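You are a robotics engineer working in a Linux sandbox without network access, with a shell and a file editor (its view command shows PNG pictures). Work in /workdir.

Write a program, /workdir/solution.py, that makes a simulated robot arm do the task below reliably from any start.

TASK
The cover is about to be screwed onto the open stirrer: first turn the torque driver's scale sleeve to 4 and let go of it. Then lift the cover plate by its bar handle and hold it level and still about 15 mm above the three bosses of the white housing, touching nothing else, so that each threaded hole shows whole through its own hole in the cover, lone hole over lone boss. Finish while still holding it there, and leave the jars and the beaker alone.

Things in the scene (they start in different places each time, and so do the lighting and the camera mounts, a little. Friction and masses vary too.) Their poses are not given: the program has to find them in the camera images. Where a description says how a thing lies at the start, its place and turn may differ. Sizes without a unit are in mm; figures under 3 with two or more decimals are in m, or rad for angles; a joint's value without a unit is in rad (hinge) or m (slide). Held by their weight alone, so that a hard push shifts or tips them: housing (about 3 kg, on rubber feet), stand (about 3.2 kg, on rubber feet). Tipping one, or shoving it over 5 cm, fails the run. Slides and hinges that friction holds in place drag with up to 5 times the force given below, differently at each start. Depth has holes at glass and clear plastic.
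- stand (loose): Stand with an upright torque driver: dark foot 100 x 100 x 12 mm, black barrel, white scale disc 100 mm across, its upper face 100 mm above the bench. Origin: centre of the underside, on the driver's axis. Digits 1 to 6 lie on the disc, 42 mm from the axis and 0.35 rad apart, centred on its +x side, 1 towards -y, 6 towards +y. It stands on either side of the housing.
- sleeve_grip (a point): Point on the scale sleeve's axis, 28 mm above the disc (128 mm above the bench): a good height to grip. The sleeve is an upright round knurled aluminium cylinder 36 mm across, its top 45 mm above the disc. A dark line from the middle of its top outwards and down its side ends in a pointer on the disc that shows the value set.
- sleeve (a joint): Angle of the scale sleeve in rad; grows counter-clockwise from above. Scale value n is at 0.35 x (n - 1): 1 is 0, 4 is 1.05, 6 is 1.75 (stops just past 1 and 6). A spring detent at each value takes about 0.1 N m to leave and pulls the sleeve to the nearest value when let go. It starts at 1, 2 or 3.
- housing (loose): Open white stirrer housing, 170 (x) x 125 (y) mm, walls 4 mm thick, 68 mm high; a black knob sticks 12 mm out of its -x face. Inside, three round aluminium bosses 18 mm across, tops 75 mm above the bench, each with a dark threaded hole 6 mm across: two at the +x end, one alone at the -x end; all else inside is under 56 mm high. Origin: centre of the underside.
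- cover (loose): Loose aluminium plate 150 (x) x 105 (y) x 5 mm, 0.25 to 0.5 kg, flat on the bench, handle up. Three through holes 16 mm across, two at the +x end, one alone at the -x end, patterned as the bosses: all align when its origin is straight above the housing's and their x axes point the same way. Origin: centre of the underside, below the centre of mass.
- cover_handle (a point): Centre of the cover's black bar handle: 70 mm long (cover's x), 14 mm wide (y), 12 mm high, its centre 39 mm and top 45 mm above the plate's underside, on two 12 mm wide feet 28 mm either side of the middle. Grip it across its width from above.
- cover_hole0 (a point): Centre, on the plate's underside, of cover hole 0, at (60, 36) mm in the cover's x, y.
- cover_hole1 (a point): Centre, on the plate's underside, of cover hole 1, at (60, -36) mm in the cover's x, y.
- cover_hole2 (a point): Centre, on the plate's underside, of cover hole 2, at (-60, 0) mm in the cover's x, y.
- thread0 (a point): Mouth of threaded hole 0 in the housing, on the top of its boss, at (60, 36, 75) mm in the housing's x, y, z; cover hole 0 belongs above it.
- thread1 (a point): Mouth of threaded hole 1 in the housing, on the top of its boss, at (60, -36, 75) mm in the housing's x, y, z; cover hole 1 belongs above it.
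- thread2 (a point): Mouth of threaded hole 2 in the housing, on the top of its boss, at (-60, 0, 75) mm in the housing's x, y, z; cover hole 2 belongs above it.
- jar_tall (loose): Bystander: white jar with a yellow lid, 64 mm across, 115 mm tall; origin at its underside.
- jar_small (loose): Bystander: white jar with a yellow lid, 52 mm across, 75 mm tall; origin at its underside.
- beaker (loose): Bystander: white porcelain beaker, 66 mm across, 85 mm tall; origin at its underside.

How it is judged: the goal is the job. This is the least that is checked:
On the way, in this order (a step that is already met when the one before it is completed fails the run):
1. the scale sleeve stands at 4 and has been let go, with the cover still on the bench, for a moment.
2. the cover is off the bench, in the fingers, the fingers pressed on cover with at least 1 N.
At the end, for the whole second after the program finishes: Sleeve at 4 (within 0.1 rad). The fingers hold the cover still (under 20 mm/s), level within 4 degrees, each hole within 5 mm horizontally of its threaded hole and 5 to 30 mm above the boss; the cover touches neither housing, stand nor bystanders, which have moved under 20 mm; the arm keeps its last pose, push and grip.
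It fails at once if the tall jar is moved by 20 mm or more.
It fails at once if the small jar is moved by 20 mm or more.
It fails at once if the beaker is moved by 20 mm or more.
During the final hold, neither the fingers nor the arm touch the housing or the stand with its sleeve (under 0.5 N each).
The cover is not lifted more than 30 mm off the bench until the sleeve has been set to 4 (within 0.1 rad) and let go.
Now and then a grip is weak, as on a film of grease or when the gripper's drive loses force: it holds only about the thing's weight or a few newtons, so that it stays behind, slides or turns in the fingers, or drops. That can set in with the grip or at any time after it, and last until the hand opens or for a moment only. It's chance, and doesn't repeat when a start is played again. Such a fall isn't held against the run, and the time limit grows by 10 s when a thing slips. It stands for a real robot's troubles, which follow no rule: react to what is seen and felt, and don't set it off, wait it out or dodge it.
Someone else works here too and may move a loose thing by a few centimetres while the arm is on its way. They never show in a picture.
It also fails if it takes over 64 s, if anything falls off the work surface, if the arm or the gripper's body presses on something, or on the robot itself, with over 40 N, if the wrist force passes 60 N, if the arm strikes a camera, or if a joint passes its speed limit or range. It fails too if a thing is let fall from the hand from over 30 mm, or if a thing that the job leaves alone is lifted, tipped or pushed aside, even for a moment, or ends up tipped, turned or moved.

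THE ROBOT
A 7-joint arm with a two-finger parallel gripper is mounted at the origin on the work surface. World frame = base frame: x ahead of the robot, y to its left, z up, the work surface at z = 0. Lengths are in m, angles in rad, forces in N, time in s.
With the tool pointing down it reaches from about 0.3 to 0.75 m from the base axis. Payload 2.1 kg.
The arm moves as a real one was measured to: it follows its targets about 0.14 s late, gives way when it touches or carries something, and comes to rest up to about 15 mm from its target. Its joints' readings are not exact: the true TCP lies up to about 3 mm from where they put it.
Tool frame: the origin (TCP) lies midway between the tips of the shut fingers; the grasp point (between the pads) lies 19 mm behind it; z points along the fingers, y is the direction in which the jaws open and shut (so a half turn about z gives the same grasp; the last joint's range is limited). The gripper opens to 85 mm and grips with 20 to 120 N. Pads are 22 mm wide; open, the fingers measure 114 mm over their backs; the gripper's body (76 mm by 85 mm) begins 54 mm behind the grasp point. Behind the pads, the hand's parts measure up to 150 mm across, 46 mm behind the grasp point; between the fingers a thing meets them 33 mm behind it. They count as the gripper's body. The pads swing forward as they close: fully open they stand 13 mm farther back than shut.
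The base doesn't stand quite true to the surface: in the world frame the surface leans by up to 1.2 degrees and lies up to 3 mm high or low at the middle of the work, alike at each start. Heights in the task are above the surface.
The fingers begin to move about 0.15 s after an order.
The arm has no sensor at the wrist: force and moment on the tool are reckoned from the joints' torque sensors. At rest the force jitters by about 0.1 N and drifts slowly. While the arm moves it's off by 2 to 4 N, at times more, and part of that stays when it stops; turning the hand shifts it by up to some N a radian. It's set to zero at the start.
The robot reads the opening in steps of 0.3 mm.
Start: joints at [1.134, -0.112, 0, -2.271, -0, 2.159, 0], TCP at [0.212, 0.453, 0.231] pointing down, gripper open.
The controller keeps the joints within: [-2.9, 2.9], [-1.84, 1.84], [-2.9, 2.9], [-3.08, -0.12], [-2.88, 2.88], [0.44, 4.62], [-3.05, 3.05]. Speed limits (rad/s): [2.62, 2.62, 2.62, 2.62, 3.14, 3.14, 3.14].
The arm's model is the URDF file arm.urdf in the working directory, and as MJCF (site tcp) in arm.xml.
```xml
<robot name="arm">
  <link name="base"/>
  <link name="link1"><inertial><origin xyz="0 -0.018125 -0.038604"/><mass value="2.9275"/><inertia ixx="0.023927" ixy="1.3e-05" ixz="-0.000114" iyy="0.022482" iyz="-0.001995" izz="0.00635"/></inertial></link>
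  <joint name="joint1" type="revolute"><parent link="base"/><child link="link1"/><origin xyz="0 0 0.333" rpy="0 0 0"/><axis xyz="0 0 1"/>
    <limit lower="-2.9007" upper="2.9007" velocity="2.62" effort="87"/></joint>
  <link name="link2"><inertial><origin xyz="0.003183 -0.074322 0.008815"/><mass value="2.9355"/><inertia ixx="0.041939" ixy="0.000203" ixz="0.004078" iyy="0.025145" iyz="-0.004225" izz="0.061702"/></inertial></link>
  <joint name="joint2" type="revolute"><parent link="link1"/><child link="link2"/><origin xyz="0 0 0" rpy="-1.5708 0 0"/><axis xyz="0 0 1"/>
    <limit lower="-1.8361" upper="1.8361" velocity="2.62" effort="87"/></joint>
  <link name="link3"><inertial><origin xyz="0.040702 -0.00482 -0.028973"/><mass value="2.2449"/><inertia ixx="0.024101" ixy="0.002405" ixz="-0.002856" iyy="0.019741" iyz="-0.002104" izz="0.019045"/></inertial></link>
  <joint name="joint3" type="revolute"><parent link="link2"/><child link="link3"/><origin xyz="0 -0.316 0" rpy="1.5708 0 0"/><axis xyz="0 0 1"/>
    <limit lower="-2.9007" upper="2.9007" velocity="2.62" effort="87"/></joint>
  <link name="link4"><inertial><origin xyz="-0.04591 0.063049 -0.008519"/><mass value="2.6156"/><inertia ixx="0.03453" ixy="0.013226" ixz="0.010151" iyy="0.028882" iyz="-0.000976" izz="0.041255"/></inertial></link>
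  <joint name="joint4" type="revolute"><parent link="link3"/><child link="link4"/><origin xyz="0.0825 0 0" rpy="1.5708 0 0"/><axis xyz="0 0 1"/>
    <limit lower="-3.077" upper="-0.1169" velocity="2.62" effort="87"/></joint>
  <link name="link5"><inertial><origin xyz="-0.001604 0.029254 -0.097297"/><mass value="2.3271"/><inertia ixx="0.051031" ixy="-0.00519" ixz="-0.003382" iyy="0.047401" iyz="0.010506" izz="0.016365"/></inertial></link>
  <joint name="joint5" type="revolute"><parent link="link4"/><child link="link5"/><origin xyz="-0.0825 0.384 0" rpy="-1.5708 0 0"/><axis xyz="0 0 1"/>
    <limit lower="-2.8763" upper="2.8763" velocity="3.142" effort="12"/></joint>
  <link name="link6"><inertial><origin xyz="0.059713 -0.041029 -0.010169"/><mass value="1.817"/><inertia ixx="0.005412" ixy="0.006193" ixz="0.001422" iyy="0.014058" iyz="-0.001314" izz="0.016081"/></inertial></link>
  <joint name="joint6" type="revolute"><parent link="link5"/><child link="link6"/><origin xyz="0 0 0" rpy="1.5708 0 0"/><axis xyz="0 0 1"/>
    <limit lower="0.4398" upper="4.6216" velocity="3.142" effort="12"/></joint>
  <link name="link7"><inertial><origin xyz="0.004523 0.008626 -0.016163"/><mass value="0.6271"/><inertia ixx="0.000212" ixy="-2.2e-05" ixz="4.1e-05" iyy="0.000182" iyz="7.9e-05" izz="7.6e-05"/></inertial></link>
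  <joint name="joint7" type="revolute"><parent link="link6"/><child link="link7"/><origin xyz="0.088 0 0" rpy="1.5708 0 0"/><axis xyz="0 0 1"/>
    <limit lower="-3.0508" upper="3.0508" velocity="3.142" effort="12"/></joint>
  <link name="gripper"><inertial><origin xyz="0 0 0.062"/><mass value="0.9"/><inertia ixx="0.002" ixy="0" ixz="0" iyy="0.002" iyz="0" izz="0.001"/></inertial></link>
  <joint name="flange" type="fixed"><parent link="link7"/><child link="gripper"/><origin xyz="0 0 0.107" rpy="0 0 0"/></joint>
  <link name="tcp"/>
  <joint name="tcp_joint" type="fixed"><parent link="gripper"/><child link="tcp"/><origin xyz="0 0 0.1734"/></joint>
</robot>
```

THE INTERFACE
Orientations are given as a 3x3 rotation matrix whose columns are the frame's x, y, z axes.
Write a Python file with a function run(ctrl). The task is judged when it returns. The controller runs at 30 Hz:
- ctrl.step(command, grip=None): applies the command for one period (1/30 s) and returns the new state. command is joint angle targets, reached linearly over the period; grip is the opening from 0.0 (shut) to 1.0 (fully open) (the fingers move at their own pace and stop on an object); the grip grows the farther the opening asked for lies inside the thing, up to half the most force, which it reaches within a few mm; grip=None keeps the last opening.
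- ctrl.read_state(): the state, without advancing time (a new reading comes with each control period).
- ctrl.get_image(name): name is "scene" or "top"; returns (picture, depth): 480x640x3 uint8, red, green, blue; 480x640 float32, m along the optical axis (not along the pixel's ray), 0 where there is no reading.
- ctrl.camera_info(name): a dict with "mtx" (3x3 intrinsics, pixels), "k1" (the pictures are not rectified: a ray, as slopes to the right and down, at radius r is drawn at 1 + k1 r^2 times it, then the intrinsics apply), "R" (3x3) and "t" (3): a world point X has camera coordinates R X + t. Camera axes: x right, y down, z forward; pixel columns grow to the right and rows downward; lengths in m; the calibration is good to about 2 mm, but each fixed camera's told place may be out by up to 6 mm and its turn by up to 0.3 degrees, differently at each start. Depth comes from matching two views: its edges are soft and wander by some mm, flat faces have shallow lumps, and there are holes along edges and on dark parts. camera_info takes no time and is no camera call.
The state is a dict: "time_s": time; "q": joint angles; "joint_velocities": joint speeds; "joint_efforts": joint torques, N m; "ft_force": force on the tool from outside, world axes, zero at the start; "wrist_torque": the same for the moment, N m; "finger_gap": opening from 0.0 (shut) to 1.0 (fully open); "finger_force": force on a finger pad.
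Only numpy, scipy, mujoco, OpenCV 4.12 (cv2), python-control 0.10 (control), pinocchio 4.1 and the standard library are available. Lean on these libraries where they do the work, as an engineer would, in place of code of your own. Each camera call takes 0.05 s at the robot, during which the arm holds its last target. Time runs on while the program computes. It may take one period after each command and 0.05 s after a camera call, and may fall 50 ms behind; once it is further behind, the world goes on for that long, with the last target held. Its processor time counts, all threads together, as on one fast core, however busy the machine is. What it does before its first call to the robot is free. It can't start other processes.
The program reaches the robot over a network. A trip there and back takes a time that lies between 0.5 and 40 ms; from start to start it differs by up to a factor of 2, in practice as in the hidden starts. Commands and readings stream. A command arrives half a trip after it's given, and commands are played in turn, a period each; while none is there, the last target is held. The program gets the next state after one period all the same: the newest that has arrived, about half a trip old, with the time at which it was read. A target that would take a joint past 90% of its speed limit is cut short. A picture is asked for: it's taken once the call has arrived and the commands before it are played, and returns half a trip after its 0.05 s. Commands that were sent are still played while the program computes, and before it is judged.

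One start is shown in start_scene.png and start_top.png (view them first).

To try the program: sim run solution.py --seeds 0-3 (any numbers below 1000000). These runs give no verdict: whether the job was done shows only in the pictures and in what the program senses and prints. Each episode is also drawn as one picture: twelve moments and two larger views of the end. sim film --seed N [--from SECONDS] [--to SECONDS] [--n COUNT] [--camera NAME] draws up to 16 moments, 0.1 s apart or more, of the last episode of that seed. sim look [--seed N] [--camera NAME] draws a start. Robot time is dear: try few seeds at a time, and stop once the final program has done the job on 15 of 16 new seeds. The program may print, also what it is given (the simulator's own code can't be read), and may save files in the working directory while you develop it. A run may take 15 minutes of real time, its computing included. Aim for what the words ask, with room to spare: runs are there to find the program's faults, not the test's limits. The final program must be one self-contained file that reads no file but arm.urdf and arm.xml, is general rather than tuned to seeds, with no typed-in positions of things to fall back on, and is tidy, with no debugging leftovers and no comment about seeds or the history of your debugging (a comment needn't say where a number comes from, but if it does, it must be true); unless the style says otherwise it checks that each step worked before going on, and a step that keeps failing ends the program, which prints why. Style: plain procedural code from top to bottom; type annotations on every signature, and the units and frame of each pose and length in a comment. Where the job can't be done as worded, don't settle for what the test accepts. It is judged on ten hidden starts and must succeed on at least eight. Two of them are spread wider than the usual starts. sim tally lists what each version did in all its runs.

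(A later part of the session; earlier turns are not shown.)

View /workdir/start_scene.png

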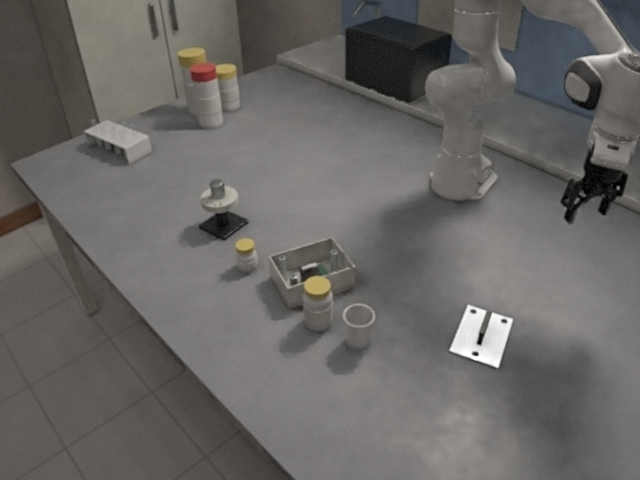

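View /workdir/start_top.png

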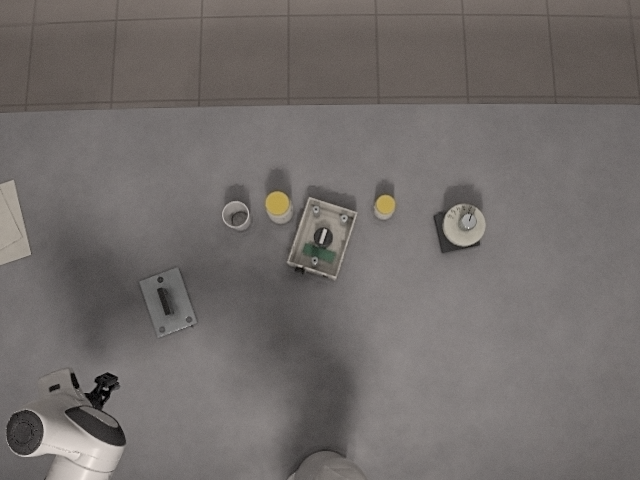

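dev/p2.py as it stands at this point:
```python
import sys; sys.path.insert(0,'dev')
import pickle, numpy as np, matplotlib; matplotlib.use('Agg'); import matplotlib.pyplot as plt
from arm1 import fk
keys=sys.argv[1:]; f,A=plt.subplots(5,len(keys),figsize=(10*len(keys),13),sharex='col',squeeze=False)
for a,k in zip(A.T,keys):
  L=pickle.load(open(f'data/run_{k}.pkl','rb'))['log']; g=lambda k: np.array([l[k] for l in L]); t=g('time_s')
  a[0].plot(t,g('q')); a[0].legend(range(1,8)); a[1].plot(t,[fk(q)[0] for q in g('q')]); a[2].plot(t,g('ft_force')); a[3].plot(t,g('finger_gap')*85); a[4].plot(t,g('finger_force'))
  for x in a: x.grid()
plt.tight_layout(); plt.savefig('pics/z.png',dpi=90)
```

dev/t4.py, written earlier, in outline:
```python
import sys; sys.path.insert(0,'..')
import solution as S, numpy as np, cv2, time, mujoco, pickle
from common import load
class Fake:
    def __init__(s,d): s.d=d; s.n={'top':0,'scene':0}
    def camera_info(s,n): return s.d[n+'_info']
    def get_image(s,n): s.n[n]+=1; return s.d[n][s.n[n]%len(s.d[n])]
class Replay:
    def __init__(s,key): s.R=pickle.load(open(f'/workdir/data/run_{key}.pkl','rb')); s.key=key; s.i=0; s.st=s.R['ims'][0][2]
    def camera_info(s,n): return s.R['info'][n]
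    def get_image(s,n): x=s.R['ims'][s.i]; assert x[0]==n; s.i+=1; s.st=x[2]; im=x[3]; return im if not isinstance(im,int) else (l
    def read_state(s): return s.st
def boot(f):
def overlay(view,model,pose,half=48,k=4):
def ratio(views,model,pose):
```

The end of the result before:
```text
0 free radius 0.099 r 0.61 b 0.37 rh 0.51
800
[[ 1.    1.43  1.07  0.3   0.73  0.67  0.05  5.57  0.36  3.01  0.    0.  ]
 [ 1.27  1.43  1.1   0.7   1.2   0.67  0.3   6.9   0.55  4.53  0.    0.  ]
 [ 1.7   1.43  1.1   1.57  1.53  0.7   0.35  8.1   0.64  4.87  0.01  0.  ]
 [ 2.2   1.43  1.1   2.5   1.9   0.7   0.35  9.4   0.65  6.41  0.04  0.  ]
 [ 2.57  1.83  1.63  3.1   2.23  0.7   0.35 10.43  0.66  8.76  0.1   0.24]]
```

```bash
cd /workdir; (cat solution.py; echo GROUND=False; cat dev/check.py dev/harness.py) > dev/x2.py; sim run dev/x2.py --seeds 11,14,16,17,18,19,20,21 | grep -v drawn
```

```text
seed 11: ran (24.45 s, 1.71 s of it while the program computed)
  peaks (forces smoothed over 0.04 s; joint_speed as a share of its limit): {'wrist_N': 4.57, 'joint_speed': 0.65}
  printed:
    The sleeve stands at 1.
    The sleeve stands at 4.
      [lean] 0.35 t 9.6 [375.5  320.65  -0.  ] -2.53 h 0.120
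      [slip] t 19.2 level [-7.75 -2.09  9.38] sup 0.91 0.61
      [slip] t 21.4 level [-0.04 -1.21  3.79] sup 0.92 0.70
      [slip] t 22.8 level [ 0.01 -0.49 -4.03] sup 0.86 0.71
    The holes are up to 1.4 mm off, 15.5 mm above the bosses.
    FINISH t 23.1
    Done: the cover is held over the bosses.
    key 14545 end 23.1
seed 14: ran (23.95 s, 1.69 s of it while the program computed)
  peaks (forces smoothed over 0.04 s; joint_speed as a share of its limit): {'wrist_N': 8.12, 'joint_speed': 0.67}
  printed:
    The sleeve stands at 1.
    The sleeve stands at 4.
      [lean] 0.35 t 8.6 [ 577.22 -240.79    0.  ] 2.74 h 0.120
      [slip] t 18.5 level [-1.1   4.02 -7.04] sup 0.98 0.59
      [slip] t 20.5 level [-0.26  0.33 -1.23] sup 0.88 0.63
      [slip] t 22.2 level [-0.94  0.46  1.57] sup 0.81 0.58
    The holes are up to 0.8 mm off, 15.6 mm above the bosses.
    FINISH t 22.6
    Done: the cover is held over the bosses.
    key 33132 end 22.6
seed 16: ran (23.64 s, 2.12 s of it while the program computed)
  peaks (forces smoothed over 0.04 s; joint_speed as a share of its limit): {'wrist_N': 5.54, 'joint_speed': 0.56}; upsets: ['stand was moved 20 mm at 1.3 s']
  printed:
    The sleeve stands at 1.
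    Sleeve, try 1: the stand has been moved.
    The sleeve stands at 1.
    The sleeve stands at 4.
      [lean] 0.35 t 11.6 [ 435.93 -237.57   -0.  ] 0.48 h 0.120
      [slip] t 18.1 level [-0.76  0.57  1.16] sup 0.98 0.73
      [slip] t 19.9 level [-0.28 -0.53 -2.65] sup 0.95 0.71
      [slip] t 21.1 level [ 0.66 -0.4  -0.91] sup 0.93 0.73
    The holes are up to 1.6 mm off, 15.2 mm above the bosses.
      [slip] t 22.0 level [ 0.81  0.31 -1.03] sup 0.83 0.74
    The holes are up to 0.4 mm off, 15.4 mm above the bosses.
    FINISH t 22.3
    Done: the cover is held over the bosses.
    key 41646 end 22.3
seed 17: ran (23.97 s, 1.78 s of it while the program computed)
  peaks (forces smoothed over 0.04 s; joint_speed as a share of its limit): {'wrist_N': 5.59, 'joint_speed': 0.66}
  printed:
    The sleeve stands at 2.
    The sleeve stands at 4.
      [lean] 0.35 t 9.3 [460.32 332.63  -0.  ] -2.04 h 0.152
      [slip] t 18.2 level [3.81 2.06 1.53] sup 0.98 0.68
      [slip] t 20.2 level [-1.29 -0.25  2.02] sup 0.78 0.61
      [slip] t 22.3 level [-1.05 -0.12  3.8 ] sup 0.94 0.62
    The holes are up to 0.8 mm off, 15.7 mm above the bosses.
    FINISH t 22.7
    Done: the cover is held over the bosses.
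    key 08694 end 22.7
seed 18: ran (24.0 s, 1.94 s of it while the program computed)
  peaks (forces smoothed over 0.04 s; joint_speed as a share of its limit): {'wrist_N': 5.7, 'joint_speed': 0.63}; upsets: ['stand was moved 35 mm at 1.4 s']
  printed:
    The sleeve stands at 2.
    Sleeve, try 1: the stand has been moved.
    The sleeve stands at 2.
    The sleeve stands at 4.
      [lean] 0.35 t 11.5 [ 471.95 -340.55   -0.  ] 0.59 h 0.120
      [slip] t 18.3 level [-2.29  4.21 -2.96] sup 1.00 0.64
      [slip] t 20.2 level [ 0.33 -0.57  3.86] sup 0.90 0.68
      [slip] t 22.3 level [ 0.38 -0.91 11.51] sup 0.85 0.62
    The holes are up to 0.5 mm off, 15.3 mm above the bosses.
    FINISH t 22.7
    Done: the cover is held over the bosses.
    key 40840 end 22.7
seed 19: ran (22.07 s, 1.78 s of it while the program computed)
  peaks (forces smoothed over 0.04 s; joint_speed as a share of its limit): {'wrist_N': 6.15, 'joint_speed': 0.52}
  printed:
    The sleeve stands at 2.
    The sleeve stands at 4.
      [lean] 0.35 t 8.9 [ 412.37 -406.52   -0.  ] 0.89 h 0.120
      [slip] t 16.7 level [-2.13  2.44 12.5 ] sup 0.94 0.78
      [slip] t 19.0 level [-1.4  -0.18  4.22] sup 0.95 0.73
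      [slip] t 20.3 level [-1.45 -0.18  2.16] sup 0.94 0.72
    The holes are up to 1.3 mm off, 15.4 mm above the bosses.
    FINISH t 20.7
    Done: the cover is held over the bosses.
    key 57780 end 20.7
seed 20: ran (32.49 s, 2.23 s of it while the program computed)
  peaks (forces smoothed over 0.04 s; joint_speed as a share of its limit): {'wrist_N': 4.95, 'joint_speed': 0.51}; upsets: ['stand was moved 26 mm at 1.4 s']
  printed:
    The sleeve stands at 2.
    Sleeve, try 1: the stand has been moved.
    The sleeve stands at 2.
    The sleeve stands at 4.
      [lean] 0.35 t 11.5 [ 495.63 -420.69    0.  ] -0.11 h 0.152
    Cover, try 1: the fingers have no firm grip on the cover's handle.
      [lean] 0.35 t 19.8 [ 496.37 -428.51    0.  ] -0.10 h 0.151
      [slip] t 26.4 level [-0.5  -7.35  7.89] sup 0.92 0.68
      [slip] t 29.0 level [ 0.85  0.49 14.06] sup 0.90 0.61
      [slip] t 30.8 level [0.53 0.91 6.5 ] sup 0.71 0.55
    The holes are up to 1.5 mm off, 15.6 mm above the bosses.
    FINISH t 31.2
    Done: the cover is held over the bosses.
    key 23160 end 31.2
seed 21: ran (23.17 s, 1.97 s of it while the program computed)
  peaks (forces smoothed over 0.04 s; joint_speed as a share of its limit): {'wrist_N': 6.49, 'joint_speed': 0.57}
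  printed:
    The sleeve stands at 2.
    The sleeve stands at 4.
      [lean] 0.35 t 8.7 [ 573.61 -297.96   -0.  ] 0.54 h 0.120
      [slip] t 16.5 level [  2.96   0.79 -16.48] sup 0.49 0.59
      [slip] t 18.4 level [1.3  0.23 6.13] sup 0.94 0.61
      [slip] t 20.4 level [1.55 0.64 4.76] sup 0.94 0.63
    The holes are up to 2.3 mm off, 15.2 mm above the bosses.
      [slip] t 21.5 level [ 0.34 -0.24 -0.15] sup 0.95 0.65
    The holes are up to 0.7 mm off, 15.0 mm above the bosses.
    FINISH t 21.9
    Done: the cover is held over the bosses.
    key 11462 end 21.9
8 run
```

```bash
cd /workdir; python3 dev/p2.py 23160; cd dev; cat > t8.py <<'E'
from t4 import *
rows=[]
for key in sys.argv[1:]:
    f=Replay(key); r,v,L=boot(f); n=len(f.R['ims']); row=[]
    for k in range(n-8,n,2):
        f.i=k; v=S.look(r); h=S.hand_now(r); u,w=S.project(v[0].camera,h[:3,3])[0]
        im=f.get_image.__self__; f.i=k; img=f.get_image('top')[0]
        row.append(cv2.resize(cv2.getRectSubPix(img[...,::-1].copy(),(110,110),(round(u)+.5,round(w)-9.5)),None,fx=4,fy=4,interpolation=cv2.INTER_CUBIC))
    rows.append(np.hstack(row))
cv2.imwrite('../pics/all.png',np.vstack(rows))
E
python3 t8.py 11462 23160 41646
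cat > inject.py <<'E'

# ---- dev: fault injection
_al=align_cover; _n={'a':0,'r':0,'c':0}
def align_cover(robot,housing):
    _n['a']+=1
    if _n['a']==1 and MODE(robot)==0:
        _al(robot,housing); raise StepFailed('INJECTED slip over the bosses')
    if _n['a']==1 and MODE(robot) in (1,2):
        off=make_pose(np.array([-.03,.035,0]),.5) if MODE(robot)==1 else make_pose(np.array([-.115,0.0,0]),.1)
        carry(robot,at_height(housing@off,.12),.3); carry(robot,at_height(housing@off,.078),.15); open_fingers(robot,.085); raise StepFailed('INJECTED drop askew')
    return _al(robot,housing)
_rf=refind_housing
def refind_housing(top,h):
    _n['r']+=1; p=_rf(top,nudged(h,np.array([.025,-.02,0])) if _R[0]==3 else h)
    return nudged(p,np.array([-.012,.014,0])) if _n['r']==1 and _R[0]==3 else p
_fc=find_cover
def find_cover(v):
    _n['c']+=1; p=_fc(v); print('  [cover]',p[:3,3]*1e3,'normal',p[:3,2],'sup %.2f'%support(v[0],COVER,p))
    return nudged(p,np.array([.012,.014,0])) if _n['c']==2 and _R[0]==3 else p
_R=[0]
def MODE(r): return _R[0]
_r0=run
def run(ctrl):
    key='%05d'%(int(abs(ctrl.camera_info('top')['t'][1])*1e7)%100000); _R[0]=MODES[key]; print('mode',_R[0]); _r0(ctrl)
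E
cd ..; (cat solution.py; echo "GROUND=False; MODES={'27739':0,'67127':1,'57780':2,'30290':3}"; cat dev/check.py dev/inject.py dev/harness.py) > dev/x3.py; sim run dev/x3.py --seeds 10,5,19,7
```

View /workdir/pics/z.png

View /workdir/pics/all.png

```text
seed 10: ran (42.29 s, 3.06 s of it while the program computed)
  peaks (forces smoothed over 0.04 s; joint_speed as a share of its limit): {'wrist_N': 7.82, 'joint_speed': 0.65}
  printed:
    mode 0
      [cover] [518.45 224.63  -0.  ] normal [0. 0. 1.] sup 1.00
    The sleeve stands at 2.
    The sleeve stands at 4.
      [cover] [518.47 224.69  -0.  ] normal [0. 0. 1.] sup 1.00
      [lean] 0.35 t 9.5 [518.47 224.69  -0.  ] 0.96 h 0.120
      [slip] t 16.8 level [-1.3   0.2  -5.07] sup 0.92 0.57
      [slip] t 18.5 level [-0.12  0.53 -2.18] sup 0.98 0.61
      [slip] t 19.8 level [  0.52   1.33 -15.8 ] sup 0.75 0.57
    The holes are up to 0.7 mm off, 15.3 mm above the bosses.
    Cover, try 1: INJECTED slip over the bosses.
      [cover] [578.51  -5.2   73.92] normal [ 0.01 -0.01  1.  ] sup 0.97
      [lean] 0.35 t 23.3 [578.51  -5.2   73.92] 0.22 h 0.146
    Cover, try 2: the fingers have no firm grip on the cover's handle.
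      [cover] [579.24  -5.27  74.02] normal [ 0.01 -0.01  1.  ] sup 0.99
      [lean] 0.35 t 30.6 [579.24  -5.27  74.02] 0.23 h 0.147
      [slip] t 37.1 level [ 0.06 -0.1   4.17] sup 0.98 0.68
      [slip] t 38.8 level [-0.98 -0.65 -0.82] sup 0.84 0.59
      [slip] t 40.6 level [ -0.75   0.26 -11.62] sup 0.90 0.60
    The holes are up to 0.6 mm off, 15.6 mm above the bosses.
    FINISH t 40.9
    Done: the cover is held over the bosses.
    key 27739 end 40.9
seed 5: ran (36.73 s, 2.74 s of it while the program computed)
  peaks (forces smoothed over 0.04 s; joint_speed as a share of its limit): {'wrist_N': 5.81, 'joint_speed': 0.49}
  printed:
    mode 1
      [cover] [ 489.17 -399.74   -0.  ] normal [0. 0. 1.] sup 1.00
    The sleeve stands at 3.
    The sleeve stands at 4.
      [cover] [ 489.21 -399.78   -0.  ] normal [0. 0. 1.] sup 1.00
      [lean] 0.35 t 8.1 [ 489.21 -399.78   -0.  ] -0.37 h 0.120
      [slip] t 14.7 level [-1.73 -2.15  7.35] sup 0.99 0.67
      [slip] t 17.1 level [ 3.89 -0.94 -5.36] sup 0.86 0.66
    Cover, try 1: INJECTED drop askew.
      [cover] [500.08 126.17  72.71] normal [0.   0.1  0.99] sup 0.98
      [lean] 0.35 t 21.9 [500.08 126.17  72.71] 0.32 h 0.145
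      [slip] t 28.9 level [-2.49 -1.26 -4.69] sup 0.99 0.57
      [slip] t 31.3 level [ 3.87 -0.99  1.18] sup 0.83 0.61
      [slip] t 33.4 level [ 4.23 -0.63 -7.41] sup 0.86 0.51
    The holes are up to 3.6 mm off, 15.4 mm above the bosses.
      [slip] t 35.0 level [ 0.17  0.07 -2.48] sup 0.86 0.50
    The holes are up to 0.8 mm off, 14.6 mm above the bosses.
    FINISH t 35.4
    Done: the cover is held over the bosses.
    key 67127 end 35.4
seed 19: ran (34.44 s, 2.58 s of it while the program computed)
  peaks (forces smoothed over 0.04 s; joint_speed as a share of its limit): {'wrist_N': 6.62, 'joint_speed': 0.52}
  printed:
    mode 2
      [cover] [ 412.34 -406.6    -0.  ] normal [-0.  0.  1.] sup 0.94
    The sleeve stands at 2.
    The sleeve stands at 4.
      [cover] [ 412.36 -406.6    -0.  ] normal [-0.  0.  1.] sup 0.94
      [lean] 0.35 t 9.0 [ 412.36 -406.6    -0.  ] 0.89 h 0.120
      [slip] t 16.8 level [-2.09  2.32 12.28] sup 0.98 0.79
      [slip] t 19.1 level [-1.41 -0.2   3.34] sup 0.94 0.71
    Cover, try 1: INJECTED drop askew.
      [cover] [355.97  11.96  -0.  ] normal [-0. -0.  1.] sup 0.99
      [lean] 0.00 t 23.9 [355.97  11.96  -0.  ] 0.09 h 0.120
      [slip] t 30.0 level [-0.44  1.23  9.98] sup 0.96 0.64
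      [slip] t 31.6 level [-0.01 -0.87 10.36] sup 0.13 0.72
      [slip] t 32.8 level [-0.1  -1.25  9.05] sup 0.00 0.66
    The holes are up to 0.6 mm off, 15.1 mm above the bosses.
    FINISH t 33.1
    Done: the cover is held over the bosses.
    key 57780 end 33.1
seed 7: ran (30.1 s, 2.38 s of it while the program computed)
  peaks (forces smoothed over 0.04 s; joint_speed as a share of its limit): {'wrist_N': 6.36, 'joint_speed': 0.56}
  printed:
    mode 3
      [cover] [ 533.63 -397.89   -0.  ] normal [-0.  0.  1.] sup 1.00
    The sleeve stands at 1.
    The sleeve stands at 4.
      [cover] [ 533.66 -397.87   -0.  ] normal [-0.  0.  1.] sup 1.00
      [lean] 0.35 t 8.6 [ 545.66 -383.87   -0.  ] 1.17 h 0.120
    Cover, try 1: the cover has been moved.
      [cover] [ 533.63 -397.87   -0.  ] normal [-0.  0.  1.] sup 0.99
      [lean] 0.35 t 13.1 [ 533.63 -397.87   -0.  ] 1.17 h 0.120
      [slip] t 20.6 level [-2.05 -0.03  8.3 ] sup 0.96 0.52
    The housing has been moved.
      [slip] t 24.9 level [-0.02 -0.05  2.84] sup 0.98 0.55
      [slip] t 27.1 level [ 0.63 -0.94  9.8 ] sup 0.92 0.59
      [slip] t 28.4 level [ 1.03  0.25 -1.05] sup 0.91 0.60
    The holes are up to 0.8 mm off, 15.3 mm above the bosses.
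    FINISH t 28.8
    Done: the cover is held over the bosses.
    key 30290 end 28.8
seed 5 drawn, picture: /workdir/pics/film_44_5.png
seed 7 drawn, picture: /workdir/pics/film_44_7.png
seed 10 drawn, picture: /workdir/pics/film_44_10.png
seed 19 drawn, picture: /workdir/pics/film_44_19.png
4 run
```

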